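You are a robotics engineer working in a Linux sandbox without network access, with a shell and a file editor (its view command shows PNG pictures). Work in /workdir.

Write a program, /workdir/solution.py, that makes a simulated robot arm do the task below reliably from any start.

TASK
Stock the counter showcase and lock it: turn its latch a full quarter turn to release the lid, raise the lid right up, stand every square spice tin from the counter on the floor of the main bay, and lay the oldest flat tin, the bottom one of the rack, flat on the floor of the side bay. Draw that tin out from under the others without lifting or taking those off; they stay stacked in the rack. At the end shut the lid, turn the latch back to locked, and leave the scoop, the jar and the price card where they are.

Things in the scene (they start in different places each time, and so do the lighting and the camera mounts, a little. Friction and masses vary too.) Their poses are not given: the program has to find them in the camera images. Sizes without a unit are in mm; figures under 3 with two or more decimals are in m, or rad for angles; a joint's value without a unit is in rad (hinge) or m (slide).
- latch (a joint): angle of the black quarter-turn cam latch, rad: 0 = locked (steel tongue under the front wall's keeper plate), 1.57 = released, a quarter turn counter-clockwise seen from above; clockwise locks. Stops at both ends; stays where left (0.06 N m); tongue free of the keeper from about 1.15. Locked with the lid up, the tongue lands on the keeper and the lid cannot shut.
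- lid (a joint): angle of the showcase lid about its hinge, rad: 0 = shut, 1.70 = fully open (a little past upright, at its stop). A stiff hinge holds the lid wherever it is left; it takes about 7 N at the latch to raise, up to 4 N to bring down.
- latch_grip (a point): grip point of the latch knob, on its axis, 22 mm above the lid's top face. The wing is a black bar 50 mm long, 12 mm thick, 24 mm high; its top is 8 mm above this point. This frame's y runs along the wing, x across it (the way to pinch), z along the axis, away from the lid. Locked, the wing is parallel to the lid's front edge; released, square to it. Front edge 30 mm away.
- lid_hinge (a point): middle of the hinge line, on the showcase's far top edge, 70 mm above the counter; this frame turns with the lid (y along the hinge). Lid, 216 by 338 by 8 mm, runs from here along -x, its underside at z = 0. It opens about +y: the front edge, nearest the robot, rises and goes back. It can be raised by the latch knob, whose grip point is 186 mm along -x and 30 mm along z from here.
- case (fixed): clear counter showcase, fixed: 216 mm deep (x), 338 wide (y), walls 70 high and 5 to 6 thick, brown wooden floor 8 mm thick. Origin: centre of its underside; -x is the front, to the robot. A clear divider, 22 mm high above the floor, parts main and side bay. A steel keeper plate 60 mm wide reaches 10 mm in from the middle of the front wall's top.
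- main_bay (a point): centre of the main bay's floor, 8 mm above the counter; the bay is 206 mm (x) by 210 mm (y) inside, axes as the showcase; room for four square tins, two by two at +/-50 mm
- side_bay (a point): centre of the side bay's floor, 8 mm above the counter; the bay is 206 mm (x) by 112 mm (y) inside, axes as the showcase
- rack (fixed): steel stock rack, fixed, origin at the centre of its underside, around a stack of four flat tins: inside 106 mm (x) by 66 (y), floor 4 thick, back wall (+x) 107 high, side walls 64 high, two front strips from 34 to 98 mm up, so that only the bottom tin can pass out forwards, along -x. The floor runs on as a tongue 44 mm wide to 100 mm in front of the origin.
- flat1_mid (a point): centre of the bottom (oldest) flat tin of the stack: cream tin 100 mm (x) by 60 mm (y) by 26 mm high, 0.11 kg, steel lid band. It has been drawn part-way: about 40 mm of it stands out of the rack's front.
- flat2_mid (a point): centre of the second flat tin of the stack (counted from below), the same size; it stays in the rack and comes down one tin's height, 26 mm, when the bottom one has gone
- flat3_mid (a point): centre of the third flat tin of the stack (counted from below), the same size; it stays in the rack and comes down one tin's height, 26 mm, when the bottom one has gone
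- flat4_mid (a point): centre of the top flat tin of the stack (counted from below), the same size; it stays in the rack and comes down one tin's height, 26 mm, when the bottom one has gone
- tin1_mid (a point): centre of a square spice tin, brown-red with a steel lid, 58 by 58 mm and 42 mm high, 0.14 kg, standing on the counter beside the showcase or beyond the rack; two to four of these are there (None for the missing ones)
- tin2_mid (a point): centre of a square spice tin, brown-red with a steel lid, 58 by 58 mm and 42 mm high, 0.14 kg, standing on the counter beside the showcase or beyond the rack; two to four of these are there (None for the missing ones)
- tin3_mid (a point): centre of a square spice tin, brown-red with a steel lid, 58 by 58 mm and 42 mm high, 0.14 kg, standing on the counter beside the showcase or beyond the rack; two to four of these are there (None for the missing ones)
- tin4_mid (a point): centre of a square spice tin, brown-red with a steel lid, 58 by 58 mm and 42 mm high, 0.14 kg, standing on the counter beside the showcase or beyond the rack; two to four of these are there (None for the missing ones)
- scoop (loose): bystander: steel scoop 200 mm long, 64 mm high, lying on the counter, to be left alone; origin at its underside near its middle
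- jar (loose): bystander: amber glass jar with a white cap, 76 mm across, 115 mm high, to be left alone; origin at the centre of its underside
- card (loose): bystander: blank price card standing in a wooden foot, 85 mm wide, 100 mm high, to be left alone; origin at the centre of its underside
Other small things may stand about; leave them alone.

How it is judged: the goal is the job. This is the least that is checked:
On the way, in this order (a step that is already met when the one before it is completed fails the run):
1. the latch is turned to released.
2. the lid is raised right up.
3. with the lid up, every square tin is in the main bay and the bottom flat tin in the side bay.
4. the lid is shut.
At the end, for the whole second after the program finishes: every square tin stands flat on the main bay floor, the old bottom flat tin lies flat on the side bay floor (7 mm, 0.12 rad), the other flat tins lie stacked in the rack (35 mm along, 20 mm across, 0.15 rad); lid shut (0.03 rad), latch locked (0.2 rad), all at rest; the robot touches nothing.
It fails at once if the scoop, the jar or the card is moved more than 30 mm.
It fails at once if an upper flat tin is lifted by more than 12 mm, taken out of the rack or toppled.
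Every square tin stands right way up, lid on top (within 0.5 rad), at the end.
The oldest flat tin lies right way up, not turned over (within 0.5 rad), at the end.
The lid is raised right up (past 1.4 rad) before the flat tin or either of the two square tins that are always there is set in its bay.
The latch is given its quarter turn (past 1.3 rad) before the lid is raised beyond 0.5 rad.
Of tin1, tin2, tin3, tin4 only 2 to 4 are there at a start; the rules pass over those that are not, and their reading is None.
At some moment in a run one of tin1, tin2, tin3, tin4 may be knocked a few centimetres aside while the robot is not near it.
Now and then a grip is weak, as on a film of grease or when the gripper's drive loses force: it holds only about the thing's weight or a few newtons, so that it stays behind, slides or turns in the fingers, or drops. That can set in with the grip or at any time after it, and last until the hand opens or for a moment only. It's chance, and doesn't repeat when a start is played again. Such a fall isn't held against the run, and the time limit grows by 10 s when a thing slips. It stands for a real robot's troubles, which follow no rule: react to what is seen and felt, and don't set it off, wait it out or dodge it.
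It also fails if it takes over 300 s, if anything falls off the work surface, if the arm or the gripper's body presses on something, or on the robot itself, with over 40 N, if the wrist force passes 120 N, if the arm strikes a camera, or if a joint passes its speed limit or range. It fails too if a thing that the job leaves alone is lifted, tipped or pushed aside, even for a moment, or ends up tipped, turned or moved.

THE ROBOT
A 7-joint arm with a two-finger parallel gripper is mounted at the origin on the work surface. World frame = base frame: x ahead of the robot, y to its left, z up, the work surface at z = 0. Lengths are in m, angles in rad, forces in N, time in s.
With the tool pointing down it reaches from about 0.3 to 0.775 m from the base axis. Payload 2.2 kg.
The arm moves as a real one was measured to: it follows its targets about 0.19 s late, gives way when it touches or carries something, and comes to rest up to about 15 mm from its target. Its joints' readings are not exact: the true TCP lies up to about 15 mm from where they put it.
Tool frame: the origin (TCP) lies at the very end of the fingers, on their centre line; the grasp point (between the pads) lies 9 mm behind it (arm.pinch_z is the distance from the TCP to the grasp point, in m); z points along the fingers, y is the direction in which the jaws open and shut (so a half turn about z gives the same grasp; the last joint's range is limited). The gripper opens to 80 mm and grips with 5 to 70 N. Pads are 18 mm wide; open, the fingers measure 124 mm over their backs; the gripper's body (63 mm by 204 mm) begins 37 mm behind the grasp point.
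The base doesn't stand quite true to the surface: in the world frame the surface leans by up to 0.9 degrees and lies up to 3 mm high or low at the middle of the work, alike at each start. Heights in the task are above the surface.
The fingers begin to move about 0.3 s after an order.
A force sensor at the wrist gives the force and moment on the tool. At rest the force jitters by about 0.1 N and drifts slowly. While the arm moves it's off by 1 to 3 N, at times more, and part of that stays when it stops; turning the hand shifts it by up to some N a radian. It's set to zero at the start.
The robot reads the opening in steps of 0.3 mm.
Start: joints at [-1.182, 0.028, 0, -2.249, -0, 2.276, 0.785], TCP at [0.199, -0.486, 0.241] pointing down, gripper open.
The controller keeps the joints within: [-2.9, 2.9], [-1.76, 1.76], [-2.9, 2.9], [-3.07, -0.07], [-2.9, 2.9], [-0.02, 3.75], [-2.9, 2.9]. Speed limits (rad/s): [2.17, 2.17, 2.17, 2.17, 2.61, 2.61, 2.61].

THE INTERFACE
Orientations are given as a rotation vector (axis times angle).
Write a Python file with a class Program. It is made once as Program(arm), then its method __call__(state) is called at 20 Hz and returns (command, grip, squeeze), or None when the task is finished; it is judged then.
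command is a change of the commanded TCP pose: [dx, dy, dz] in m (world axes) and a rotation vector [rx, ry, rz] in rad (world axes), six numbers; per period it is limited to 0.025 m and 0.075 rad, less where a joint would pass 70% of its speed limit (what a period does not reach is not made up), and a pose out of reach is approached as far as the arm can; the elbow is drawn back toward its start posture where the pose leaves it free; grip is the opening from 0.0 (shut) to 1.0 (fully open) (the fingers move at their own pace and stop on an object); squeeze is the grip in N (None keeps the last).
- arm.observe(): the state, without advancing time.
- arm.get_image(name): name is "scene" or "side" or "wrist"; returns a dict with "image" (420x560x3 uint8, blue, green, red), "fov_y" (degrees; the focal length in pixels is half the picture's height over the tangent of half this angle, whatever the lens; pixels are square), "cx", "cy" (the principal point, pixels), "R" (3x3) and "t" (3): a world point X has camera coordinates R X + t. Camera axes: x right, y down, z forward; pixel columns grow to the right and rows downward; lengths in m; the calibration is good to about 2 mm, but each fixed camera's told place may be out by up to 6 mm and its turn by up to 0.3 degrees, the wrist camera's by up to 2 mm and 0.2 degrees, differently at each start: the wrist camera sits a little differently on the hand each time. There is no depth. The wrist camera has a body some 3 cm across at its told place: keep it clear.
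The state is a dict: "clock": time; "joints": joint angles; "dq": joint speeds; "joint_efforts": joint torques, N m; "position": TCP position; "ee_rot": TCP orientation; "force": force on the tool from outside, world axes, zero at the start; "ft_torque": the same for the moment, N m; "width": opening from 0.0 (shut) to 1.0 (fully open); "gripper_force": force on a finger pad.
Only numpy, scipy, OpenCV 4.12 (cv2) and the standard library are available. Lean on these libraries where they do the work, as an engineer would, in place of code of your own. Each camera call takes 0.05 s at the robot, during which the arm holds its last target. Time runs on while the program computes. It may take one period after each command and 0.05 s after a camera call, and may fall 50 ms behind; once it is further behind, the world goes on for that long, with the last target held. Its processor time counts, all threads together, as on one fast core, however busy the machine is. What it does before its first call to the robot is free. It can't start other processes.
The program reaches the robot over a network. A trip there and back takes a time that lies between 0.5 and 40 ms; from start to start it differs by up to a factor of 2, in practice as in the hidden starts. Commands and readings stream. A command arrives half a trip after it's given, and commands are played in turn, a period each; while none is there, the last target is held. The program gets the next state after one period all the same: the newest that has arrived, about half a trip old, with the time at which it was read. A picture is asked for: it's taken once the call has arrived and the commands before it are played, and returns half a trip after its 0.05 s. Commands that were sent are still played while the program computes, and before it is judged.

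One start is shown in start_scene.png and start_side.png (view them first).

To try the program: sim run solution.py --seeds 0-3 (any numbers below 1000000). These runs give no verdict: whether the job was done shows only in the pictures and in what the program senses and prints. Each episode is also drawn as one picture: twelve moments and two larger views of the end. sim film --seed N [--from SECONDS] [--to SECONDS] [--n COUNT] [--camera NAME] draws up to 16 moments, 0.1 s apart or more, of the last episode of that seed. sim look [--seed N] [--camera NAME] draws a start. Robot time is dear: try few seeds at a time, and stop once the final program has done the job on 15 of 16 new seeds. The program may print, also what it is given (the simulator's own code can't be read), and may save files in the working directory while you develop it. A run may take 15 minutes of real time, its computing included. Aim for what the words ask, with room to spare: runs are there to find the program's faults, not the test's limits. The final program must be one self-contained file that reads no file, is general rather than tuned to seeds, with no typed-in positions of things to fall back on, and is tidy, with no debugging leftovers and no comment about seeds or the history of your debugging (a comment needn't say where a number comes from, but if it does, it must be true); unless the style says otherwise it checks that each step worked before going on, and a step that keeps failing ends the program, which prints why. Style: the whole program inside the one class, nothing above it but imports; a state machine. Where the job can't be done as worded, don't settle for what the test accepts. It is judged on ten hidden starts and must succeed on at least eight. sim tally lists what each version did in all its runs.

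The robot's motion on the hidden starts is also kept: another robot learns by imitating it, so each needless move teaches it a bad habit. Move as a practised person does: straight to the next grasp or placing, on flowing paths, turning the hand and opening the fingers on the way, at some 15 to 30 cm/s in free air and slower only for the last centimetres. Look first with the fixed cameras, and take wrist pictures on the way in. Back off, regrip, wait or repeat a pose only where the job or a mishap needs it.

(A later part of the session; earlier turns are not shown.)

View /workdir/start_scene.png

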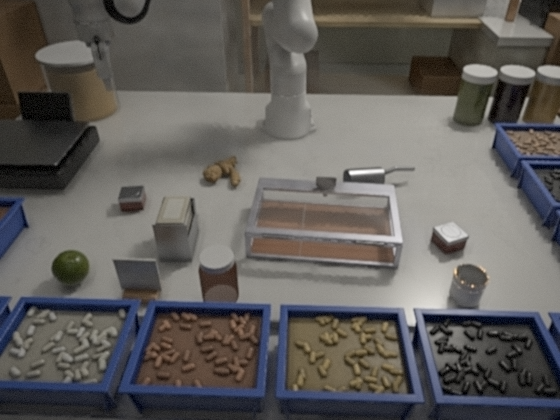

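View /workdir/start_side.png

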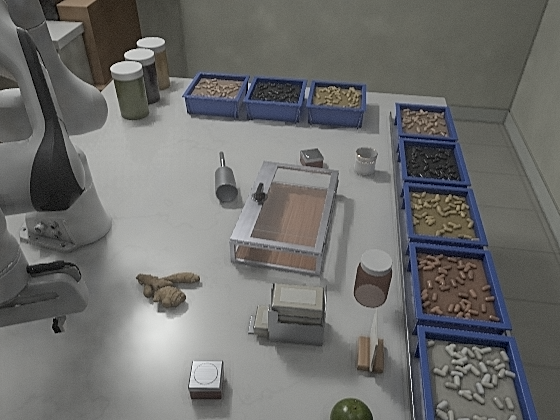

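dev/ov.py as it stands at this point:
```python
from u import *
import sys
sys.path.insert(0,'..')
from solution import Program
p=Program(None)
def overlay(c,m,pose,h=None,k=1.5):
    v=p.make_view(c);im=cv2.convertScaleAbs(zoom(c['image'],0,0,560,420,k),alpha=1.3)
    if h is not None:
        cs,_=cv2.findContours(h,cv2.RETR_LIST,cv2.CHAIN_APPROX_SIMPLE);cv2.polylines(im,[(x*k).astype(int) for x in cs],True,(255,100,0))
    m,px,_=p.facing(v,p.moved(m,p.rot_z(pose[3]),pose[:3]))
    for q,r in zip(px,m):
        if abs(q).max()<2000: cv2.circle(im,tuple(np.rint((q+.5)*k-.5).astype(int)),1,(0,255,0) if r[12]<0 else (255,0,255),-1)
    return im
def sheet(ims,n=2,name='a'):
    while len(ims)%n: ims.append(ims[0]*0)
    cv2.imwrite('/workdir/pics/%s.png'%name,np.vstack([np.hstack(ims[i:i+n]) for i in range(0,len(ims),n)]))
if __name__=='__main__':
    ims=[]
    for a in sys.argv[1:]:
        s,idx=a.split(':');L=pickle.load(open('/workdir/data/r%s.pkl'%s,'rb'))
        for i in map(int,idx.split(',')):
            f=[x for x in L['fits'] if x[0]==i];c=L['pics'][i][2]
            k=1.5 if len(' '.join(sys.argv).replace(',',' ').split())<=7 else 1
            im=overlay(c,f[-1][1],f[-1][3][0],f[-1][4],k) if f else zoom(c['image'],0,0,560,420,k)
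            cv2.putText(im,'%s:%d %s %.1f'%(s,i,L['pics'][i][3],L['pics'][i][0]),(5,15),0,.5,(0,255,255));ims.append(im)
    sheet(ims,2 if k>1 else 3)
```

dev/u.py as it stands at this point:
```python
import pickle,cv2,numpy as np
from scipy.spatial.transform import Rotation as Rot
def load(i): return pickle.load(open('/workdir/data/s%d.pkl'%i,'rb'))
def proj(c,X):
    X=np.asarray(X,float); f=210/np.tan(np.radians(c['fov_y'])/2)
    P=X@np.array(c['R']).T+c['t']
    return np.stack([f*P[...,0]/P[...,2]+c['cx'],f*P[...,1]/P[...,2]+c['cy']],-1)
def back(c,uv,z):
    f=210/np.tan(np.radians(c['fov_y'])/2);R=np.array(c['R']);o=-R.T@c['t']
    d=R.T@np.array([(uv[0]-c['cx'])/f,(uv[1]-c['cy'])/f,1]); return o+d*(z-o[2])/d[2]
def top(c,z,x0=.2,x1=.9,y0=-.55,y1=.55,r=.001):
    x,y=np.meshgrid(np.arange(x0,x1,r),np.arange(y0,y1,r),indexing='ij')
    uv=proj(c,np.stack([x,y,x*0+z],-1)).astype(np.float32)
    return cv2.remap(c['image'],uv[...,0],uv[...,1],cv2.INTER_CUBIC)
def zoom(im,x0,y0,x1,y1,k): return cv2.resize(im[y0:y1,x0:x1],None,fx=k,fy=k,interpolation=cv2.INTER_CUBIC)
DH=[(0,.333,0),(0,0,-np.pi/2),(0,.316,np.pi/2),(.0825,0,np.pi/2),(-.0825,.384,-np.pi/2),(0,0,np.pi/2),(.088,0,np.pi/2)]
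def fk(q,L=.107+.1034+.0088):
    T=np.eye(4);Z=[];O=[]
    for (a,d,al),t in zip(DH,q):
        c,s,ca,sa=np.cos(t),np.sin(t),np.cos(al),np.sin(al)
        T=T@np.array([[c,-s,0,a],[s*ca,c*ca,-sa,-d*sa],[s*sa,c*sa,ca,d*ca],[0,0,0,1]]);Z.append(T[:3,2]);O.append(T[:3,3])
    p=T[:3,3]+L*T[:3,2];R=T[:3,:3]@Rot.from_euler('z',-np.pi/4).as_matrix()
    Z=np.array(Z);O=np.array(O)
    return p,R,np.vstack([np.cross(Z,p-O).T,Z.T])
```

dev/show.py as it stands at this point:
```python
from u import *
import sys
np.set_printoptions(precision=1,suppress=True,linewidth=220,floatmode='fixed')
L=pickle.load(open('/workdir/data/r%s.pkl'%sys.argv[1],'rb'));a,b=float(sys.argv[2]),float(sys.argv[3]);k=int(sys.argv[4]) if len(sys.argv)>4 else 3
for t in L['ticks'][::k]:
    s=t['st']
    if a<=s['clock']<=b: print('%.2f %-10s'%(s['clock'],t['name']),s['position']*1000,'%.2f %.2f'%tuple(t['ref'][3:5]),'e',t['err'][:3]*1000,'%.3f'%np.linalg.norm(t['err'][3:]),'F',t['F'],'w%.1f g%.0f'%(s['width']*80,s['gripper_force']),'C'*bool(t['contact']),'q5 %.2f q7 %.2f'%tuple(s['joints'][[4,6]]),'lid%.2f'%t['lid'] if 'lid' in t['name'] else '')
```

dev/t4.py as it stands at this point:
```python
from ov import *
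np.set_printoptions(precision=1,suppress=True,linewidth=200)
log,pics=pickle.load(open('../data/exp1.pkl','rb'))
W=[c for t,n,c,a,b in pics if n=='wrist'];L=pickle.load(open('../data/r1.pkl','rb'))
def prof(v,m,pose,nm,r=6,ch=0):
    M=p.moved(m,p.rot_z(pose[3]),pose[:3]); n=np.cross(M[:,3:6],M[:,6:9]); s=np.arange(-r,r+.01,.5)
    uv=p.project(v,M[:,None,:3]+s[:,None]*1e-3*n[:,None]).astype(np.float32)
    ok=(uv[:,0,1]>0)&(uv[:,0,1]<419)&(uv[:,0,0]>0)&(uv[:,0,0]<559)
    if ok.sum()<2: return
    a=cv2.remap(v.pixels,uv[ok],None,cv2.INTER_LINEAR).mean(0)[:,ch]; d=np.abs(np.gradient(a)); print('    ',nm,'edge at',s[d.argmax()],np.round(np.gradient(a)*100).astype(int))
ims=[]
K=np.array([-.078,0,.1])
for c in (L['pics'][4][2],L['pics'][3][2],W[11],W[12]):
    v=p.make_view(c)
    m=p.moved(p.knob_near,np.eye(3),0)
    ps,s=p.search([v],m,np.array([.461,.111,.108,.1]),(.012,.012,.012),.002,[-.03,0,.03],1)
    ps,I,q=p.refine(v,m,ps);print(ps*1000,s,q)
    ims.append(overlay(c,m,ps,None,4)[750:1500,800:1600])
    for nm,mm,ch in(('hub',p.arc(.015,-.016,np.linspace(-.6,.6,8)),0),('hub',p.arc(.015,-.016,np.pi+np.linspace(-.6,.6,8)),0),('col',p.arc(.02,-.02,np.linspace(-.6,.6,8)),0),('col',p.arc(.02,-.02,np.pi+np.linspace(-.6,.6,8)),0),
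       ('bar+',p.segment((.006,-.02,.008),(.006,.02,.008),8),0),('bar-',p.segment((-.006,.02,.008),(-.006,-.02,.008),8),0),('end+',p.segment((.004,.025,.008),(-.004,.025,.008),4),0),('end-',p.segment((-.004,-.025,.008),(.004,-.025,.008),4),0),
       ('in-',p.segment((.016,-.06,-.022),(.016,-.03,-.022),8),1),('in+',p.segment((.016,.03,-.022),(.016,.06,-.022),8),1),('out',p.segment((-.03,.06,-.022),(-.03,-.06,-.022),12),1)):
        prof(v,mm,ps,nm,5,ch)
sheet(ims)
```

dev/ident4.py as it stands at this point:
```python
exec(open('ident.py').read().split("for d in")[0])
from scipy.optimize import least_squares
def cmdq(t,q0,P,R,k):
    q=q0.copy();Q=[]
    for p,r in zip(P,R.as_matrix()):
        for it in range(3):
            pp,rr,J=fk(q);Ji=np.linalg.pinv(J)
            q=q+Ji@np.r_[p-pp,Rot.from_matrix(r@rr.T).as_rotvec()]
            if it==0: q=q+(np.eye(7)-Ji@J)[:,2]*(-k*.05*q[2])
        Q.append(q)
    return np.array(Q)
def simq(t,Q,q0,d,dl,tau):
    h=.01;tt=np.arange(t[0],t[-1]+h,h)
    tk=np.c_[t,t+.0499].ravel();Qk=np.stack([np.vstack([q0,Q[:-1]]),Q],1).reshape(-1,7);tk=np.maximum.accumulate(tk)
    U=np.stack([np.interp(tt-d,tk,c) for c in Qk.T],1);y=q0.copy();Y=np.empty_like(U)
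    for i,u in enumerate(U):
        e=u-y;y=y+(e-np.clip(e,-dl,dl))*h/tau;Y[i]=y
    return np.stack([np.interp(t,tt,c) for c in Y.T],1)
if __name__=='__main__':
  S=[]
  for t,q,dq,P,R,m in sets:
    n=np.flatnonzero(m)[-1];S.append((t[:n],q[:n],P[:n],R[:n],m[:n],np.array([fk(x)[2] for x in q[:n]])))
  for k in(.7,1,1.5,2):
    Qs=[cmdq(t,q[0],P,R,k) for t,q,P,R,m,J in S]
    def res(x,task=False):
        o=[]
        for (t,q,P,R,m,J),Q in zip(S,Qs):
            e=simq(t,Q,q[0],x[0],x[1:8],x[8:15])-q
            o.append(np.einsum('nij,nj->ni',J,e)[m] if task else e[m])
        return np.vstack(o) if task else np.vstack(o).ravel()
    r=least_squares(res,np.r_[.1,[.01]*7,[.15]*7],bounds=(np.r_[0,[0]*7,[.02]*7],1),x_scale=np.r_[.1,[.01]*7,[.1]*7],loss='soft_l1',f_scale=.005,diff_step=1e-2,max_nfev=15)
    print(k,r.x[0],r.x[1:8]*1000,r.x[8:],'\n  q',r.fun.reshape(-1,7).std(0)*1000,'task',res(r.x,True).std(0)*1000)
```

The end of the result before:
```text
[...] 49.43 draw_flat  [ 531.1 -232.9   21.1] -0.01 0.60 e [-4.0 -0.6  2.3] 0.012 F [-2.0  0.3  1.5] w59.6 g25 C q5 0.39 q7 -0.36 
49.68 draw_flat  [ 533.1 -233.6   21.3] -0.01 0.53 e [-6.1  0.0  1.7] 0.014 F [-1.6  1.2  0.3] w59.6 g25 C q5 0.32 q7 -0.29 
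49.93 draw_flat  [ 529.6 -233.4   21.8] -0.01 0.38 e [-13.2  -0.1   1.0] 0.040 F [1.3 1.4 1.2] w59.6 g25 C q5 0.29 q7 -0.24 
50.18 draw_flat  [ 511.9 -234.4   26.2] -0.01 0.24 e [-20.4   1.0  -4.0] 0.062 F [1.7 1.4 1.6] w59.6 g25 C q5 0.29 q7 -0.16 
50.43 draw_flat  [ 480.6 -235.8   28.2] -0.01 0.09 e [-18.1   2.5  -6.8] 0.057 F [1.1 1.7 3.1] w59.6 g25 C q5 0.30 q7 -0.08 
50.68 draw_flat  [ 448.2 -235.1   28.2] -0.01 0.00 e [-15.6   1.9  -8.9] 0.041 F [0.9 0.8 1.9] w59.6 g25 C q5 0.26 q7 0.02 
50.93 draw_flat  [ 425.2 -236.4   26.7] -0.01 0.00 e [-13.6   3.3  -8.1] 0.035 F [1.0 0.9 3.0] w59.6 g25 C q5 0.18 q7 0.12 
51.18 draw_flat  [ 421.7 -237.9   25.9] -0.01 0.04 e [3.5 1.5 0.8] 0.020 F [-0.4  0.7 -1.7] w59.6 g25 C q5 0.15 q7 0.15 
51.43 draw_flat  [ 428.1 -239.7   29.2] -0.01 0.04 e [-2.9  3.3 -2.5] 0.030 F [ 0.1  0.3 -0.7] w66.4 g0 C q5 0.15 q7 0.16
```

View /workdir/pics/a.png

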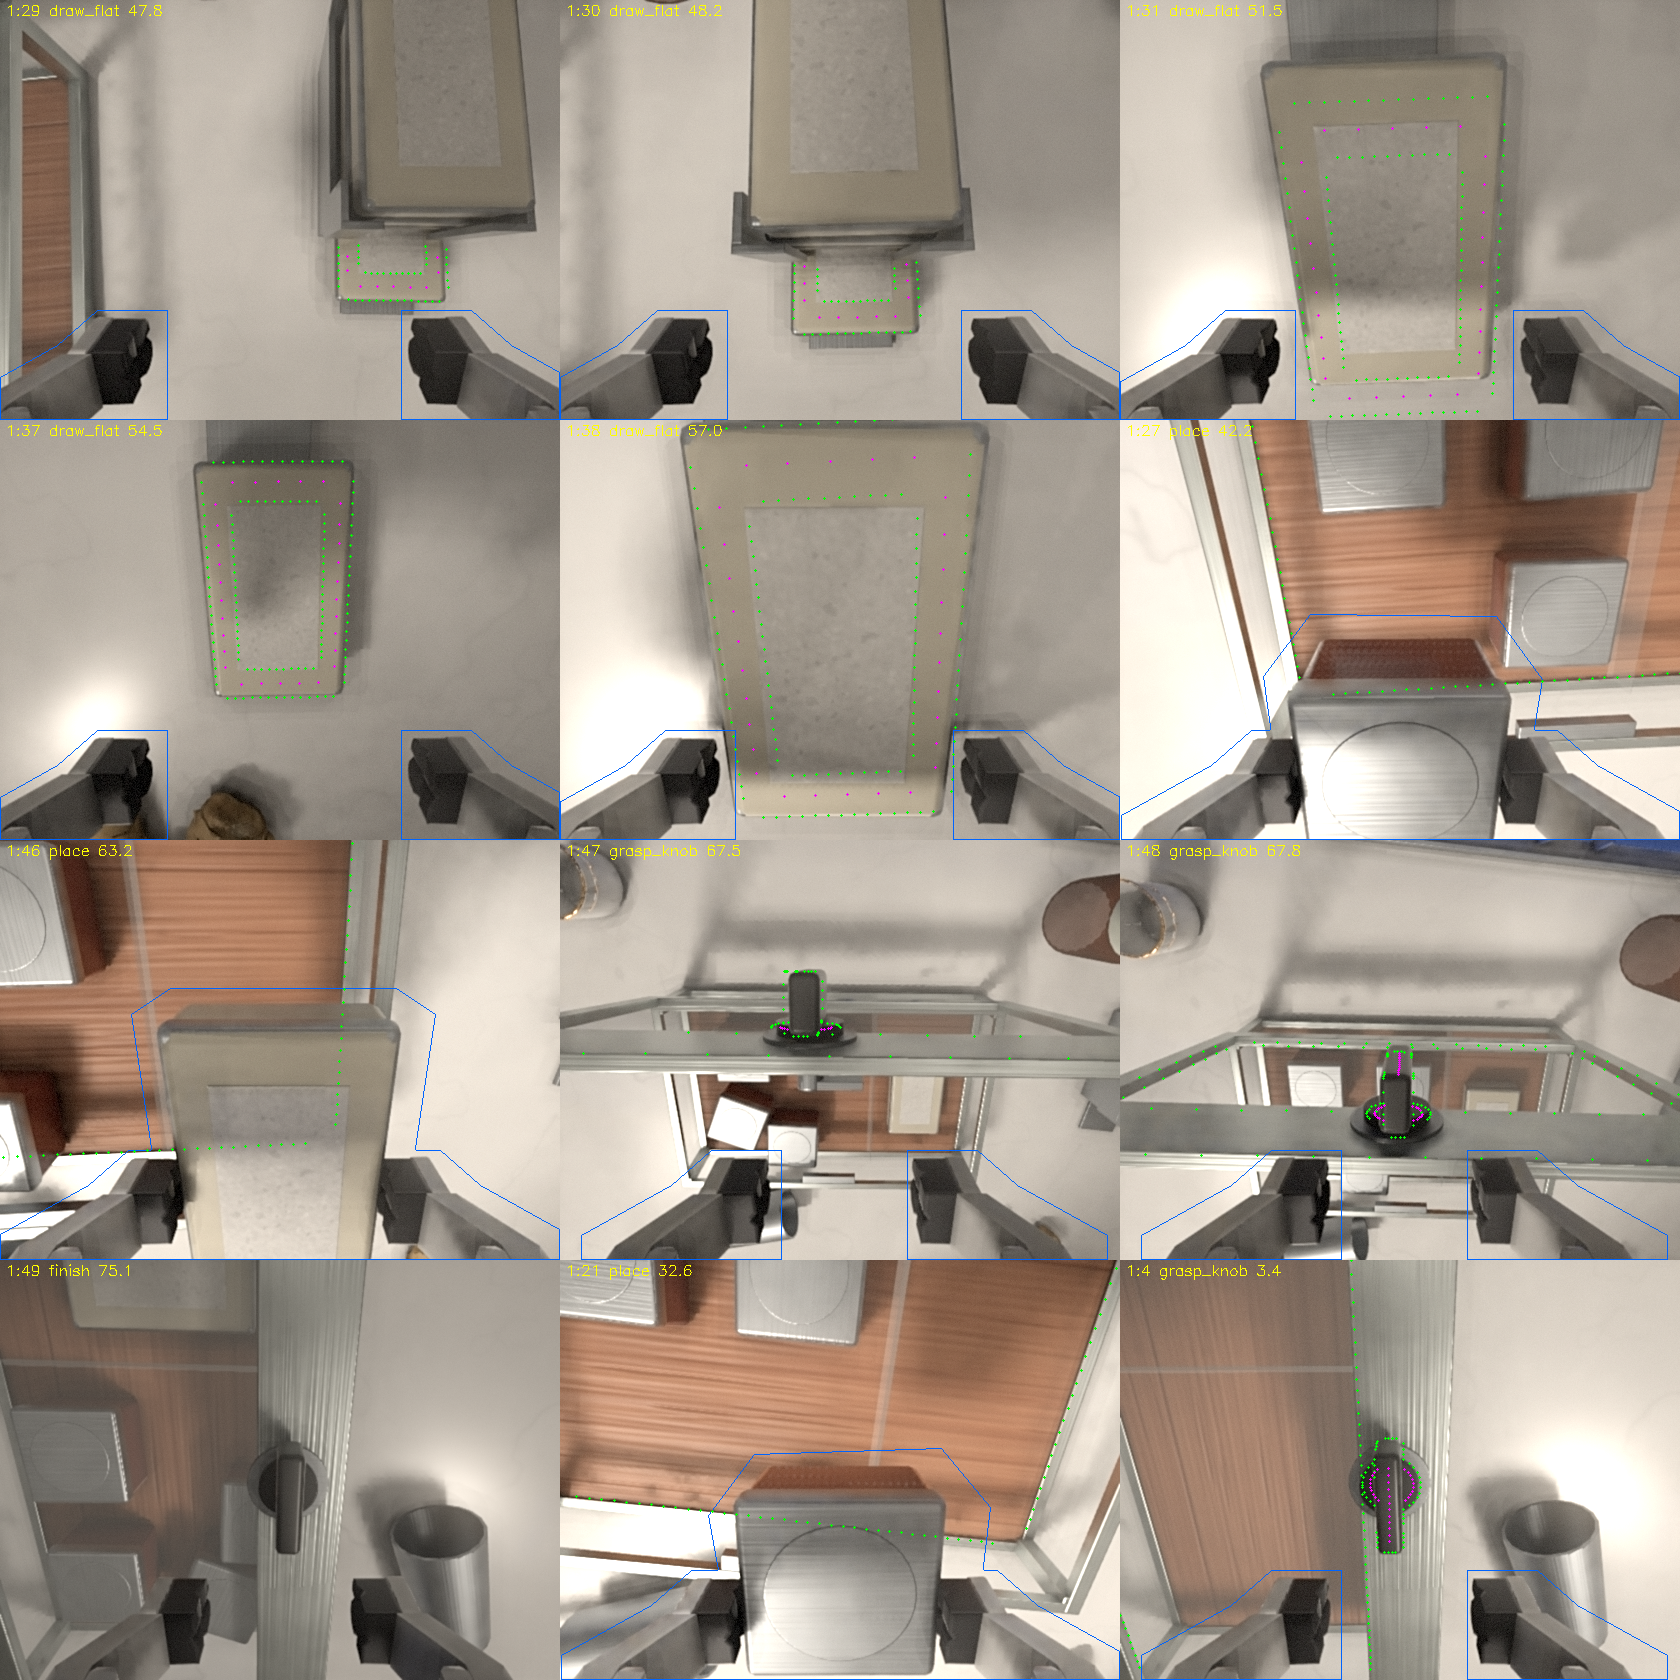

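```bash
cd /workdir/dev; sim film --seed 1 --from 43.8 --to 47.5 --n 12 --camera wrist; python3 - <<'E'
from ov import *
np.set_printoptions(precision=2,suppress=True,linewidth=200)
L=pickle.load(open('../data/r1.pkl','rb'))
for k in L['ticks'][::6]:
    if 45<k['st']['clock']<52: print('%.1f'%k['st']['clock'],k['st']['joints'],k['st']['joint_efforts'])
o=[]
for i,z in((37,.031),(44,.031),(38,.031)):
    im=top(L['pics'][i][2],z,.39,.52,-.29,-.19,.0002)[:650,:500]
    for k in range(0,650,50): cv2.line(im,(k,0),(k,8),(0,255,255),1); cv2.putText(im,'%d'%round(-290+k/5),(k,20),0,.35,(0,255,255));cv2.line(im,(0,k),(8,k),(0,255,255),1); cv2.putText(im,'%d'%round(390+k/5),(10,k),0,.35,(0,255,255))
    o.append(im)
sheet(o,3)
E
```

View /workdir/pics/a.png

```text
picture: /workdir/dev/pics/part_0_1.png
45.2 [ 0.3   0.46  0.09 -2.25 -0.13  2.71  1.17] [  0.93 -36.67   1.66  15.42   1.28   2.51  -0.35]
45.5 [ 0.3   0.43  0.09 -2.25 -0.1   2.7   1.15] [  1.   -41.1    2.17  17.13   1.25   1.48  -0.37]
45.8 [ 0.3   0.31  0.09 -2.27 -0.07  2.61  1.13] [ -1.67 -33.62  -0.49  13.25   1.31   1.58  -0.36]
46.1 [ 0.26  0.17  0.04 -2.46 -0.06  2.73  1.04] [ -1.86 -29.91  -0.98  14.87   1.39   3.07  -0.39]
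46.4 [ 0.15  0.09 -0.03 -2.66  0.02  2.96  0.82] [ -0.36 -26.56   0.26  14.81   1.58   3.31  -0.52]
46.7 [ 0.    0.08  0.01 -2.71  0.36  3.09  0.4 ] [ -0.38 -24.78   1.54  14.78   0.82   3.22  -0.31]
47.0 [-0.2   0.09  0.17 -2.68  0.67  3.13  0.04] [ -1.43 -23.48   0.87  15.19   0.7    3.22  -0.37]
47.3 [-0.47  0.16  0.41 -2.59  0.95  3.17 -0.3 ] [ -1.92 -24.54   1.42  15.22   0.35   3.11  -0.35]
47.7 [-0.87  0.31  0.7  -2.46  1.13  3.23 -0.63] [ -2.22 -25.96   5.55  15.24  -0.12   3.05  -0.35]
48.1 [-1.15  0.51  0.88 -2.37  1.05  3.35 -0.71] [ -1.75 -24.99   9.59  13.47  -2.33   2.81  -0.02]
48.5 [-1.25  0.76  0.9  -2.34  0.79  3.47 -0.67] [ -0.71 -30.02  14.16  11.55  -2.72   2.73   0.37]
48.8 [-1.26  0.84  0.88 -2.33  0.61  3.52 -0.57] [ -0.16 -29.82  13.95  10.07  -2.32   2.74   0.34]
49.1 [-1.23  0.86  0.82 -2.33  0.49  3.52 -0.47] [  0.18 -31.38  14.24   9.61  -2.36   2.83   0.33]
49.4 [-1.19  0.85  0.77 -2.33  0.4   3.53 -0.38] [ -0.47 -33.15  13.29   9.41  -2.26   2.93   0.32]
49.7 [-1.16  0.84  0.73 -2.33  0.32  3.53 -0.29] [ -0.53 -33.59  12.29   9.01  -2.13   2.65   0.32]
50.0 [-1.11  0.78  0.67 -2.34  0.29  3.48 -0.22] [ -0.22 -34.09   9.35   7.99  -0.89   1.16   0.27]
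50.3 [-0.94  0.61  0.49 -2.38  0.3   3.29 -0.13] [ -0.47 -31.94   4.47   8.9    0.64   0.96   0.35]
50.6 [-0.68  0.47  0.21 -2.42  0.29  3.09 -0.03] [ -1.07 -31.72   0.84   9.84  -1.02   0.72   0.42]
50.9 [-0.5   0.42  0.01 -2.45  0.19  2.94  0.1 ] [ -0.69 -31.3   -0.6   10.23  -0.66   0.76   0.32]
51.2 [-0.46  0.42 -0.04 -2.46  0.15  2.92  0.15] [ -0.21 -33.28   0.31  13.54  -0.39   1.6    0.36]
51.5 [-0.46  0.42 -0.03 -2.44  0.15  2.92  0.16] [ -0.56 -32.85   0.18  13.11  -0.66   1.43   0.34]
51.9 [-0.46  0.42 -0.03 -2.44  0.14  2.91  0.17] [ -0.76 -32.83   0.21  13.31  -0.63   1.39   0.34]
```

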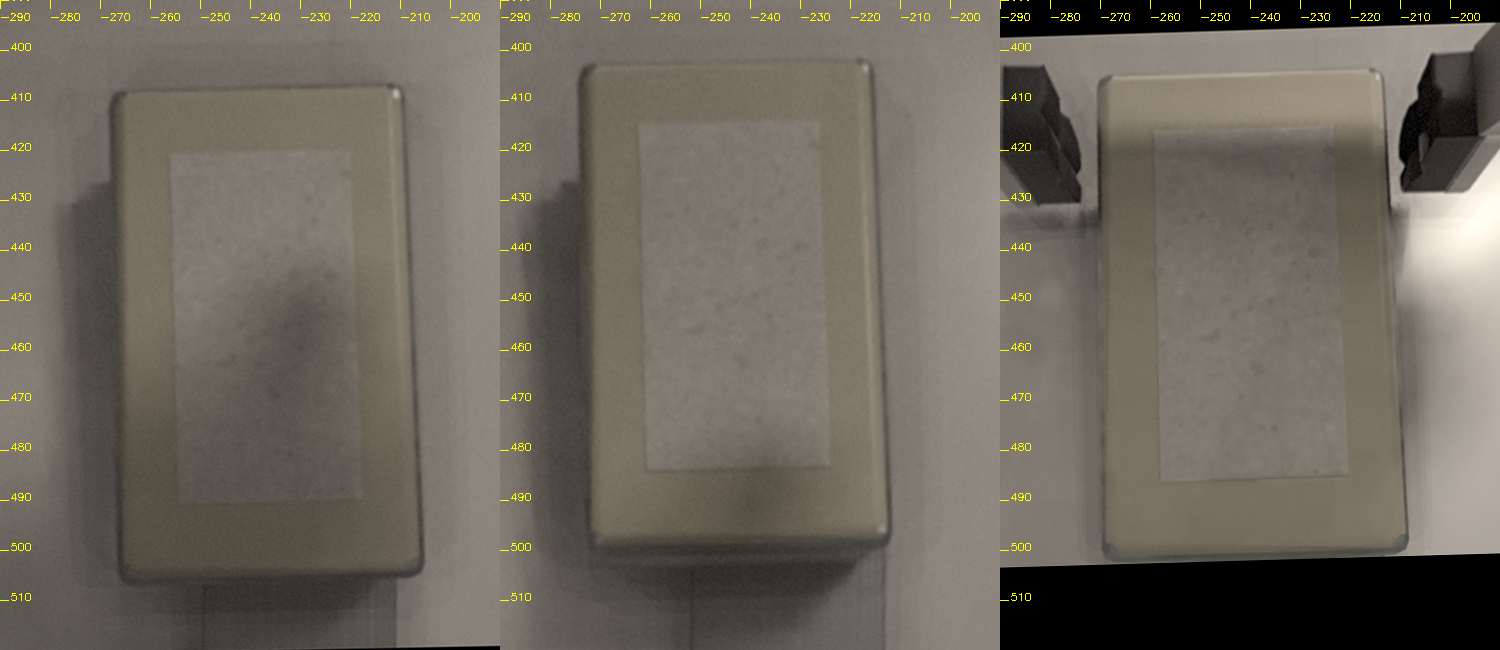

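View /workdir/dev/pics/part_0_1.png

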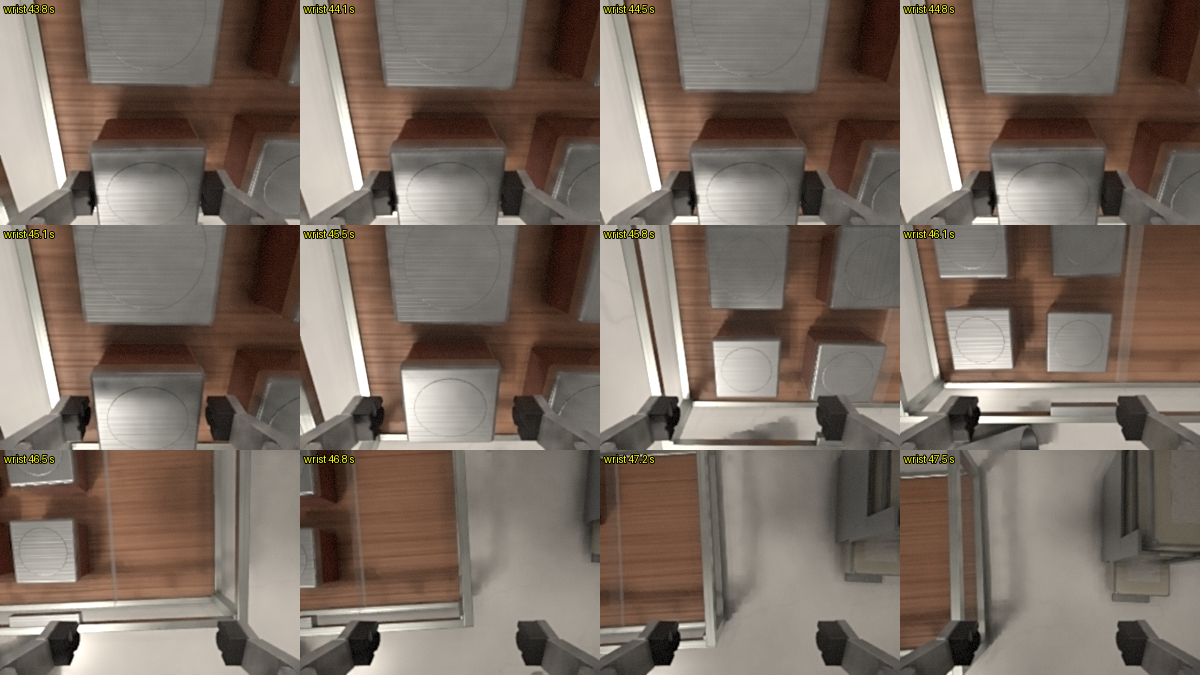

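```bash
cd /workdir/dev; cat > ident7.py <<'E'
__name__='x'
import sys; sys.argv=sys.argv[:1]
exec(open('ident4.py').read())
T=pickle.load(open('../data/r1.pkl','rb'))['ticks']
t=np.array([k['st']['clock'] for k in T]);k=np.r_[True,np.diff(t)>1e-6];T=[x for x,y in zip(T,k) if y];t=t[k]
q=np.array([k['st']['joints'] for k in T]);P=np.array([k['sent'][0] for k in T]);R=Rot.from_rotvec([k['sent'][1] for k in T])
m=np.array([not k['contact'] for k in T]); m=np.convolve(~m,np.ones(9),'same')==0
n=np.searchsorted(t,46);t,q,P,R,m=t[:n],q[:n],P[:n],R[:n],m[:n];m[t<10]=False
J=np.array([fk(x)[2] for x in q]);Q=cmdq(t,q[0],P,R,.9)
def sim2(d,dl,tau,tm):
    h=.01;tt=np.arange(t[0],t[-1]+h,h)
    tk=np.maximum.accumulate(np.c_[t,t+.0499].ravel());Qk=np.stack([np.vstack([q[0],Q[:-1]]),Q],1).reshape(-1,7)
    U=np.stack([np.interp(tt-d,tk,c) for c in Qk.T],1);y=q[0].copy();Y=np.empty_like(U);v=y*0;a=1-np.exp(-h/tm)
    for i,u in enumerate(U):
        e=u-y;v=v+a*((e-np.clip(e,-dl,dl))/tau-v);y=y+v*h;Y[i]=y
    return np.stack([np.interp(t,tt,c) for c in Y.T],1)
def res(x): return np.einsum('nij,nj->ni',J,sim2(x[0],x[1:8],x[8:15],x[15:22])-q)*W
x0=np.r_[.135,np.array([1.1,2.4,1.3,3.7,16,17,16])*1e-3,[.087,.185,.094,.177,.084,.173,.104],[.02]*7]
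print(res(x0)[m].std(0)*1000)
r=least_squares(lambda x:res(x)[m].ravel(),x0,bounds=(np.r_[0,[0]*7,[.02]*7,[.003]*7],1),x_scale=np.r_[.1,[.01]*7,[.1]*14],diff_step=2e-2,max_nfev=15)
print(r.x[0],r.x[1:8]*1000,r.x[8:15],r.x[15:]);E=res(r.x);print(E[m].std(0)*1000)
np.set_printoptions(precision=0,floatmode='fixed')
V=np.gradient(np.array([k['st']['position'] for k in T[:n]]),t,axis=0)
for i in range(200,n,4):
    if t[i]<31: print('%.1f'%t[i],E[i]*1000,V[i]*100,'' if m[i] else 'C')
E
python3 ident7.py
```

```text
[2.842 2.821 4.288 1.667 1.181 2.376]
0.12569846377705346 [ 3.928  3.8    2.769  6.57  12.325  7.941 14.495] [0.092 0.19  0.078 0.184 0.164 0.228 0.123] [0.019 0.036 0.003 0.044 0.003 0.017 0.003]
[2.656 2.533 3.954 1.705 1.805 1.645]
10.7 [-8. -5.  3.  1. -2. -1.] [-23.  11.  -9.] 
10.9 [-11.  -8.   9.   0.   1.  -1.] [-26.  13. -13.] 
11.1 [-12.  -8.  11.  -0.   3.  -0.] [-20.  15. -13.] 
11.3 [-11.  -7.  12.  -1.   3.   1.] [-15.  19. -13.] 
11.5 [-9. -5. 12. -1.  2.  0.] [-11.  21. -11.] 
11.7 [-8. -5.  9. -2.  3. -1.] [-10.  20. -16.] 
12.1 [-5. -2.  6. -2.  1.  1.] [-0.  6. -7.] 
12.3 [-7. -1.  2. -2.  1. -0.] [ -1.   9. -10.] 
12.6 [-3. -4.  5. -3. -0. -2.] [  2.   0. -13.] 
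12.8 [-4. -3.  7. -3. -1. -2.] [ 3. -2. -6.] 
13.0 [-7. -1.  4. -1. -1. -1.] [1. 0. 0.] 
13.2 [-8. -2. -0. -1.  0. -1.] [-1.  1. -5.] 
13.4 [-6. -2.  2. -0.  1. -1.] [-1. -1. -7.] 
13.6 [-6. -1.  3.  0. -0.  1.] [ 1. -0. -1.] C
13.8 [-8. -2.  1. -0.  0.  2.] [0. 1. 1.] C
14.0 [-8. -2.  0. -0.  0.  2.] [0. 0. 0.] C
14.2 [-8. -2.  0.  0.  0.  2.] [0. 0. 0.] 
14.4 [-6. -2.  7.  1. -0.  1.] [2. 2. 8.] 
14.6 [-9. -3.  8.  2. -0.  1.] [ 3. -1. 23.] 
14.8 [-10.  -6.  -1.   5.   2.  -0.] [  5. -10.  15.] 
15.0 [-9. -3.  2.  4.  2. -1.] [  5. -15.  -1.] 
15.2 [-9. -0. 10.  4. -0. -1.] [  6. -12.  -2.] 
15.4 [-10.  -2.  13.   2.   1.  -1.] [ 7. -9.  2.] 
15.6 [-11.  -4.  10.   1.   2.  -2.] [  6. -11.   4.] 
15.9 [-10.  -5.   7.  -0.   3.   3.] [ 4. -8.  1.] 
16.1 [-7. -7.  8. -0.  3. -2.] [  8. -15.   1.] 
16.4 [-6.  5.  3.  0.  2.  1.] [ 1. -5. -8.] 
16.6 [-3. -1.  6. -1.  1. -2.] [  1.   2. -14.] 
16.8 [-3. -4. 10. -3.  0. -2.] [ 2.  1. -6.] 
17.0 [-5. -4.  8. -2. -0. -2.] [3. 0. 2.] 
17.2 [-6. -4.  4. -1.  0. -2.] [ 0. -0. -4.] 
17.4 [-6. -3.  5. -1.  0. -2.] [-1. -0. -9.] 
17.6 [-5. -2.  8. -0. -0. -1.] [-1. -0. -5.] C
17.8 [-5. -2.  6. -1. -1.  1.] [ 0.  0. -1.] C
18.1 [-5. -2.  3. -1. -1.  1.] [ 0. -0.  0.] C
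18.3 [-5. -2.  4. -1. -1.  1.] [1. 0. 1.] C
18.5 [-6. -3.  5. -0. -1.  1.] [0. 0. 1.] 
18.7 [-7. -4.  7. -0.  0.  0.] [ 3.  1. 10.] 
18.9 [-9. -5.  3.  0. -1. -0.] [ 0.  1. 22.] 
19.1 [-12.  -1.  -7.  -1.   0.   2.] [-4. 12. 12.] 
19.4 [-8.  1. -4. -2.  0.  3.] [-6. 26. -0.] 
19.7 [-5.  1.  1. -2.  0.  2.] [-2. 20. -3.] 
19.9 [-2. -2.  3. -2.  0.  1.] [ 1. 10. -7.] 
20.2 [-0. -2.  6. -0. -1.  1.] [  2.  -1. -14.] 
20.4 [-3. -1.  8. -0. -0.  1.] [ 3. -1. -9.] 
20.6 [-5. -1.  6. -1.  0.  1.] [ 1.  1. -0.] 
20.8 [-5. -2.  1. -1.  0.  1.] [ 0.  0. -3.] 
21.0 [-4. -2.  1. -1.  0.  1.] [-1. -1. -6.] 
21.2 [-4. -2.  3. -0. -0.  0.] [ 0. -0. -1.] C
21.4 [-5. -2.  0. -0. -0.  0.] [1. 1. 1.] C
21.6 [-5. -2.  0. -0. -0.  0.] [-0.  0. -0.] C
21.8 [-5. -2.  0.  0. -0.  0.] [0. 0. 0.] 
22.0 [-4. -2.  6.  1. -1. -0.] [3. 2. 7.] 
22.2 [-9. -4.  6.  1.  1.  1.] [ 3. -3. 23.] 
22.4 [ -8. -11.  -0.   1.   2.  -1.] [ -0. -22.  14.] 
22.6 [-8. -6.  2.  3.  1. -1.] [ -1. -35.   2.] 
22.8 [-9. -0.  7.  3. -1. -1.] [  1. -32.   2.] 
23.1 [-10.  -1.   6.   3.  -1.   2.] [  0. -17.   1.] 
23.4 [-6.  1.  6.  3. -2.  2.] [ 1. -7. -5.] 
23.6 [-5.  2.  9.  2. -0.  1.] [  1.  -3. -15.] 
23.8 [-5.  3. 13.  2.  0.  2.] [-1. -0. -7.] 
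24.0 [-6.  1.  9.  2.  0.  1.] [4. 1. 3.] 
24.2 [-10.  -0.   6.   2.   2.   1.] [1. 1. 1.] 
24.4 [-8. -1.  5.  2.  1.  0.] [-2. -0. -6.] 
24.6 [-7. -1.  6.  2.  0.  0.] [-1. -0. -8.] 
24.8 [-6. -1.  8.  2.  0.  0.] [-0.  0. -4.] C
25.0 [-5. -0.  6.  2. -0.  0.] [-0.  0. -2.] C
25.2 [-4.  0.  4.  2. -0.  0.] [ 0.  0. -1.] C
25.5 [-4.  0.  1.  2. -1.  0.] [0. 0. 0.] C
25.7 [-3.  0.  5.  2. -2.  0.] [1. 0. 0.] C
25.9 [-3.  0.  6.  2. -2. -0.] [0. 0. 0.] C
26.1 [-4. -0.  7.  2. -2. -0.] [2. 0. 4.] 
26.3 [-8. -2.  7.  1. -0.  0.] [ 1.  0. 17.] 
26.5 [-10.  -4.   0.   1.  -1.   1.] [-3. -3. 15.] 
26.7 [-7. -8.  2.  0. -2.  1.] [-14. -20.   3.] 
26.9 [-4. -5.  7.  1. -4.  0.] [-15. -29.   0.] 
27.1 [-6. -1.  8.  1. -3.  0.] [-13. -27.   1.] 
27.3 [-7. -1.  7.  1. -2. -0.] [-10. -25.   2.] 
27.5 [-9. -2.  5.  1. -2. -1.] [ -6. -27.   2.] 
27.7 [-9. -2.  3.  1. -1. -0.] [ -5. -27.   3.] 
27.9 [-9. -2. -2.  1.  3.  0.] [  0. -29.   3.] 
28.1 [-5. -5. -1.  1.  3. -2.] [  1. -18.  -4.] 
28.4 [-5. -6.  2.  2.  2. -1.] [ -2. -14.  -8.] 
28.7 [ 0. -3.  3.  2. -2. -0.] [ -2.  -3. -13.] 
28.9 [-1. -2.  5.  4. -2.  0.] [  1.   0. -13.] 
29.1 [-3. -3.  6.  5. -1.  0.] [ 1.  1. -8.] 
29.3 [-5. -4.  4.  3. -1.  1.] [ 0. -1. -2.] 
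29.5 [-5. -4.  2.  2. -0.  0.] [ 1. -1.  0.] C
29.7 [-5. -5.  2.  0. -1. -0.] [ 0.  0. -0.] C
29.9 [-4. -5.  2.  0. -2. -2.] [ 0. -0. -0.] C
30.1 [-5. -6.  2. -0. -2. -2.] [-0. -0.  0.] 
30.3 [-6. -5.  7. -0. -2. -2.] [ 2. -2.  7.] 
30.5 [-10.  -2.   8.  -1.  -0.  -2.] [ 1.  4. 20.] 
30.7 [-7.  3.  3. -3.  1. -0.] [-0. 22. 15.] 
30.9 [-6. -3.  4. -3. -0.  0.] [-1. 31.  3.]
```

```bash
cd /workdir/dev; cat > ident8.py <<'E'
from u import *
import sys
from scipy.optimize import least_squares
from scipy.ndimage import gaussian_filter1d as gf
np.set_printoptions(precision=3,suppress=True)
D=[]
for s in sys.argv[1:]:
    T=pickle.load(open('../data/r%s.pkl'%s,'rb'))['ticks']
    t=np.array([k['st']['clock'] for k in T]);U=np.array([k['ref'][:3]+k['bias'][:3] for k in T]);P=np.array([k['st']['position'] for k in T])
    m=np.array([not k['contact'] and 'flat' not in k['name'] for k in T]); m=np.convolve(~m,np.ones(9),'same')==0
    D.append((t,U,P,m))
def res(x):
  o=[]
  for t,U,P,m in D:
    L=np.stack([np.interp(t-x[0],t,c) for c in U.T],1);y=U[0].copy();v=y*0;Y=[y]
    for i in range(1,len(t)):
        dt=t[i]-t[i-1];n=max(1,round(dt/.05))
        for k in range(n):
            v=v+x[2]*((L[i]-y)/x[1]-v);y=y+v*dt/n
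        Y.append(y)
    e=np.array(Y)-P;o.append((e-gf(e,12,axis=0))[m])
  return np.vstack(o)
print(res([.185,.206,1]).std(0)*1000)
for ax in([0],[1],[2],[0,1,2]):
    r=least_squares(lambda x:res(x)[:,ax].ravel(),[.15,.2,.6]);print(ax,r.x,res(r.x).std(0)*1000)
E
python3 ident8.py 1; cat > t7.py <<'E'
from ov import *
np.set_printoptions(precision=1,suppress=True,linewidth=200)
log,pics=pickle.load(open('../data/exp1.pkl','rb'))
W=[c for t,n,c,a,b in pics if n=='wrist'];L=pickle.load(open('../data/r1.pkl','rb'))
c0=np.array([.5344,.1201,0,.0969])
base=p.moved(p.knob_near,np.eye(3),p.KNOB+p.HINGE)
inner=p.segment((-.062,-.13,.078),(-.062,.13,.078),40,kind=p.TINT);outer=p.segment((-.108,-.13,.078),(-.108,.13,.078),40)
fl=np.r_[np.linspace(-0.9, 0.9, 10), np.pi + np.linspace(-0.9, 0.9, 10)]
col=p.moved(p.arc(.021,-.019,fl),np.eye(3),p.KNOB+p.HINGE)
for nm,m in(('k+in',[base,inner]),('+out',[base,inner,outer]),('+col',[base,inner,outer,col])):
  m=np.vstack(m);print(nm)
  for j,c in enumerate((L['pics'][3][2],L['pics'][4][2],L['pics'][49][2],W[10],W[11],W[12],W[13])):
    v=p.make_view(c);v.hidden[312:,:158]=1; v.hidden[312:,402:]=1
    if j<3: v.hidden[312:,:215]=1; v.hidden[312:,345:]=1
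    ps,s=p.search([v],m,c0,(.018,.018,.012),.003,[-.025,0,.025],2)
    ps2,I,q=p.refine(v,m,ps);print('  ',ps*1000,ps2*1000,'%.2f %.2f'%(s,q))
E
python3 t7.py
```

```text
[3.202 3.332 4.7  ]
[0] [0.253 0.166 1.228] [3.01  3.055 4.169]
[1] [0.325 0.069 1.132] [3.115 2.935 2.851]
[2] [0.28  0.093 0.552] [3.362 3.663 2.547]
[0, 1, 2] [0.323 0.063 1.075] [3.149 2.962 2.704]
k+in
   [540.4 126.1  -3.   96.9] [540.1 122.3   2.  101.6] 0.72 0.49
   [540.4 120.1   6.   96.9] [540.2 120.5   5.5 101.3] 0.65 0.46
   [540.4 120.1   6.   96.9] [540.  119.4   6.4  98.9] 0.62 0.41
   [537.4 123.1   3.   96.9] [537.7 122.1   4.1 100.6] 0.67 0.42
   [540.4 117.1   9.   96.9] [539.4 120.7   5.  100.3] 0.62 0.47
   [537.4 129.1  -6.  121.9] [539.2 122.    4.5 101.2] 0.61 0.49
   [537.4 132.1 -12.  121.9] [537.9 129.1  -8.5 103.7] 0.51 0.45
+out
   [540.4 123.1   0.   96.9] [540.1 121.9   2.7  99.5] 0.67 0.47
   [540.4 120.1   6.   96.9] [540.3 120.9   4.4  99.4] 0.61 0.46
   [540.4 120.1   6.   96.9] [540.2 120.    5.2  96.4] 0.59 0.42
   [537.4 123.1   3.   96.9] [537.7 122.8   3.1 101.9] 0.62 0.49
   [540.4 117.1   9.   96.9] [539.4 121.3   3.7 100.3] 0.58 0.51
   [537.4 129.1  -6.   96.9] [539.2 122.5   3.3 101.5] 0.57 0.52
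   [537.4 126.1   6.  121.9] [538.1 125.3   4.1 100.6] 0.47 0.51
+col
   [540.4 123.1   0.   96.9] [540.1 121.4   2.9  99.7] 0.66 0.49
   [540.4 120.1   6.   96.9] [540.3 120.5   5.1  99. ] 0.61 0.48
   [540.4 120.1   6.   96.9] [540.3 119.6   5.8  95.6] 0.58 0.44
   [537.4 123.1   3.   96.9] [537.8 121.7   3.3 101.6] 0.62 0.51
   [540.4 117.1   9.   96.9] [539.6 120.    4.6  99.5] 0.57 0.52
   [540.4 117.1   9.   96.9] [539.4 121.    4.1 100.4] 0.56 0.49
   [537.4 126.1   6.  121.9] [538.4 123.5   4.2  99.9] 0.48 0.44
/workdir/dev/ident8.py:19: RuntimeWarning: overflow encountered in multiply
  v=v+x[2]*((L[i]-y)/x[1]-v);y=y+v*dt/n
/workdir/dev/ident8.py:19: RuntimeWarning: invalid value encountered in add
  v=v+x[2]*((L[i]-y)/x[1]-v);y=y+v*dt/n
```

```bash
cd /workdir/dev; python3 show.py 1 31.9 32.5 1 | cut -c1-140; python3 show.py 1 55.7 56.8 1 | cut -c1-140;  python3 - <<'E'
from ov import *
L=pickle.load(open('../data/r1.pkl','rb'))
for i in (2,4,7,9,21,30,37,47):
    im=np.log(L['pics'][i][2]['image'].astype(float)+10); r=im[...,2]-im[...,1];y=im[...,1]-im[...,0]
    print(i,np.percentile(r,[10,30,50,90]).round(2),np.percentile(y,[10,30,50,90]).round(2))
E
```

```text
31.93 place      [485.9 -58.9 144.0] 0.46 0.00 e [0.2 0.4 0.4] 0.011 F [-0.1  0.2 -0.2] w57.3 g40  q5 0.01 q7 -0.12 
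31.98 place      [487.3 -47.0 145.0] 0.41 0.00 e [-0.2  0.5  0.2] 0.010 F [-0.0  0.1 -0.4] w57.3 g40  q5 0.01 q7 -0.05 
32.03 place      [488.7 -35.2 146.0] 0.36 0.00 e [-0.5  0.6  0.2] 0.008 F [ 0.1 -0.4 -0.1] w57.3 g40  q5 0.01 q7 0.02 
32.08 place      [489.7 -23.4 146.7] 0.32 0.00 e [-0.5  0.7  0.2] 0.007 F [ 0.3  0.0 -0.9] w57.6 g18  q5 0.00 q7 0.10 
32.13 place      [490.3 -11.6 147.3] 0.27 0.00 e [-0.2  0.8  0.3] 0.006 F [ 0.1 -0.3  0.2] w57.6 g12  q5 0.00 q7 0.17 
32.18 place      [490.6   0.3 147.7] 0.23 0.00 e [0.5 0.9 0.5] 0.005 F [-0.1  0.1  0.1] w57.1 g40  q5 -0.00 q7 0.24 
32.23 place      [490.7  12.1 147.9] 0.18 0.00 e [1.4 1.0 0.7] 0.005 F [-0.2 -0.3  0.1] w57.1 g40  q5 -0.00 q7 0.31 
32.38 place      [490.8  47.0 149.4] 0.14 0.00 e [ 4.5  7.7 -2.8] 0.029 F [ 0.5  1.1 -0.2] w57.1 g40  q5 -0.01 q7 0.52 
32.43 place      [490.7  56.7 149.9] 0.12 0.00 e [ 4.8  8.1 -4.2] 0.039 F [-0.1  1.7 -0.2] w57.1 g40  q5 -0.01 q7 0.57 
32.48 place      [490.5  63.9 150.1] 0.10 0.00 e [ 5.2  9.4 -5.5] 0.049 F [-0.3  0.2  0.2] w57.1 g40  q5 -0.01 q7 0.61 
55.70 draw_flat  [ 422.0 -239.9   16.4] 0.02 0.08 e [-1.6  0.5 -1.0] 0.003 F [ 0.2  0.2 -1.3] w63.6 g0 C q5 0.09 q7 0.15 
55.75 draw_flat  [ 422.1 -239.8   16.4] 0.02 0.08 e [-1.7  0.5 -1.2] 0.003 F [ 0.0  0.2 -1.4] w59.6 g25 C q5 0.09 q7 0.15 
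55.80 draw_flat  [ 422.1 -239.9   16.4] 0.02 0.08 e [-1.7  0.5 -1.3] 0.003 F [-0.1  0.3 -1.5] w59.6 g25 C q5 0.09 q7 0.15 
55.85 draw_flat  [ 422.1 -239.9   16.4] 0.02 0.08 e [-1.7  0.5 -1.4] 0.003 F [-0.3  0.3 -1.8] w59.6 g25 C q5 0.09 q7 0.15 
55.90 draw_flat  [ 422.1 -239.9   16.4] 0.02 0.06 e [-1.7  0.5 -1.5] 0.003 F [ 0.0  0.4 -1.9] w59.6 g25 C q5 0.09 q7 0.15 
55.95 draw_flat  [ 422.1 -239.9   16.5] 0.02 0.04 e [-1.8  0.5 -1.5] 0.002 F [ 0.2  0.1 -1.1] w59.6 g6 C q5 0.09 q7 0.15 
56.00 draw_flat  [ 422.1 -239.9   16.5] 0.02 0.02 e [-1.9  0.6 -1.6] 0.002 F [ 0.1  0.2 -1.0] w59.6 g4 C q5 0.09 q7 0.15 
56.05 draw_flat  [ 422.1 -239.9   16.5] 0.02 0.01 e [-2.4  0.6 -1.6] 0.003 F [-0.0  0.1 -0.9] w59.6 g4 C q5 0.09 q7 0.15 
56.10 draw_flat  [ 422.1 -240.0   16.5] 0.02 0.00 e [-3.6  0.6 -1.6] 0.008 F [ 0.0  0.3 -1.1] w59.6 g4 C q5 0.09 q7 0.15 
56.15 draw_flat  [ 421.7 -240.0   16.3] 0.02 0.00 e [-5.0  0.7 -1.5] 0.016 F [ 0.6  0.1 -0.3] w59.6 g4 C q5 0.09 q7 0.15 
56.20 draw_flat  [ 419.9 -240.1   15.6] 0.02 0.00 e [-5.7  0.7 -0.7] 0.021 F [ 0.3  0.5 -0.6] w59.6 g4 C q5 0.09 q7 0.15 
56.25 draw_flat  [ 417.5 -240.3   14.6] 0.02 0.00 e [-5.6  1.0  0.2] 0.024 F [ 0.5 -0.3 -1.2] w59.6 g4 C q5 0.09 q7 0.15 
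56.30 draw_flat  [ 415.3 -240.7   13.8] 0.02 0.00 e [-5.4  1.4  1.0] 0.026 F [-0.4 -0.1 -1.4] w59.6 g4 C q5 0.09 q7 0.15 
56.35 draw_flat  [ 413.7 -241.2   13.2] 0.02 0.00 e [-5.3  1.9  1.6] 0.027 F [-0.1  0.2 -0.8] w59.6 g4 C q5 0.09 q7 0.15 
56.40 draw_flat  [ 412.7 -241.7   12.9] 0.02 0.00 e [-5.5  2.3  1.9] 0.029 F [-0.0  0.0 -0.9] w59.6 g4 C q5 0.08 q7 0.15 
56.45 draw_flat  [ 412.1 -242.0   12.7] 0.02 0.02 e [0.6 0.3 0.2] 0.026 F [ 0.3 -0.1 -1.0] w59.6 g4 C q5 0.08 q7 0.15 
56.50 draw_flat  [ 411.7 -242.2   12.6] 0.02 0.02 e [0.9 0.5 0.3] 0.024 F [ 0.2 -0.2 -1.4] w59.6 g4 C q5 0.08 q7 0.15 
56.55 draw_flat  [ 411.6 -242.3   12.5] 0.02 0.02 e [1.1 0.6 0.3] 0.023 F [ 0.3 -0.1 -1.2] w59.6 g4 C q5 0.08 q7 0.15 
56.60 draw_flat  [ 411.6 -242.3   12.6] 0.02 0.02 e [1.1 0.6 0.3] 0.023 F [-0.4 -0.6 -1.4] w59.6 g4 C q5 0.08 q7 0.15 
56.65 draw_flat  [ 412.1 -242.4   12.8] 0.02 0.02 e [0.6 0.8 0.1] 0.023 F [ 0.0  0.3 -1.9] w59.6 g4 C q5 0.08 q7 0.15 
56.70 draw_flat  [ 412.7 -242.8   13.1] 0.02 0.02 e [-0.1  1.2 -0.3] 0.024 F [-0.1  0.1 -1.7] w59.6 g4 C q5 0.08 q7 0.15 
56.75 draw_flat  [ 413.4 -243.2   13.5] 0.02 0.02 e [-0.7  1.6 -0.6] 0.025 F [ 0.2  0.1 -1.4] w59.6 g4 C q5 0.08 q7 0.15 
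56.80 draw_flat  [ 413.9 -243.5   13.8] 0.02 0.02 e [-1.3  1.9 -0.9] 0.026 F [ 0.1  0.4 -1.4] w59.8 g0 C q5 0.08 q7 0.15 
2 [0.04 0.04 0.04 0.05] [0.06 0.06 0.06 0.07]
4 [0.02 0.04 0.04 0.21] [0.05 0.06 0.06 0.15]
7 [0.03 0.04 0.04 0.06] [0.04 0.05 0.06 0.07]
9 [0.02 0.04 0.05 0.32] [0.04 0.05 0.06 0.25]
21 [0.02 0.04 0.07 0.32] [0.04 0.05 0.07 0.24]
30 [0.04 0.04 0.04 0.06] [0.06 0.06 0.06 0.12]
37 [0.04 0.04 0.05 0.06] [0.06 0.06 0.06 0.1 ]
47 [0.02 0.04 0.04 0.07] [0.05 0.06 0.06 0.09]
```

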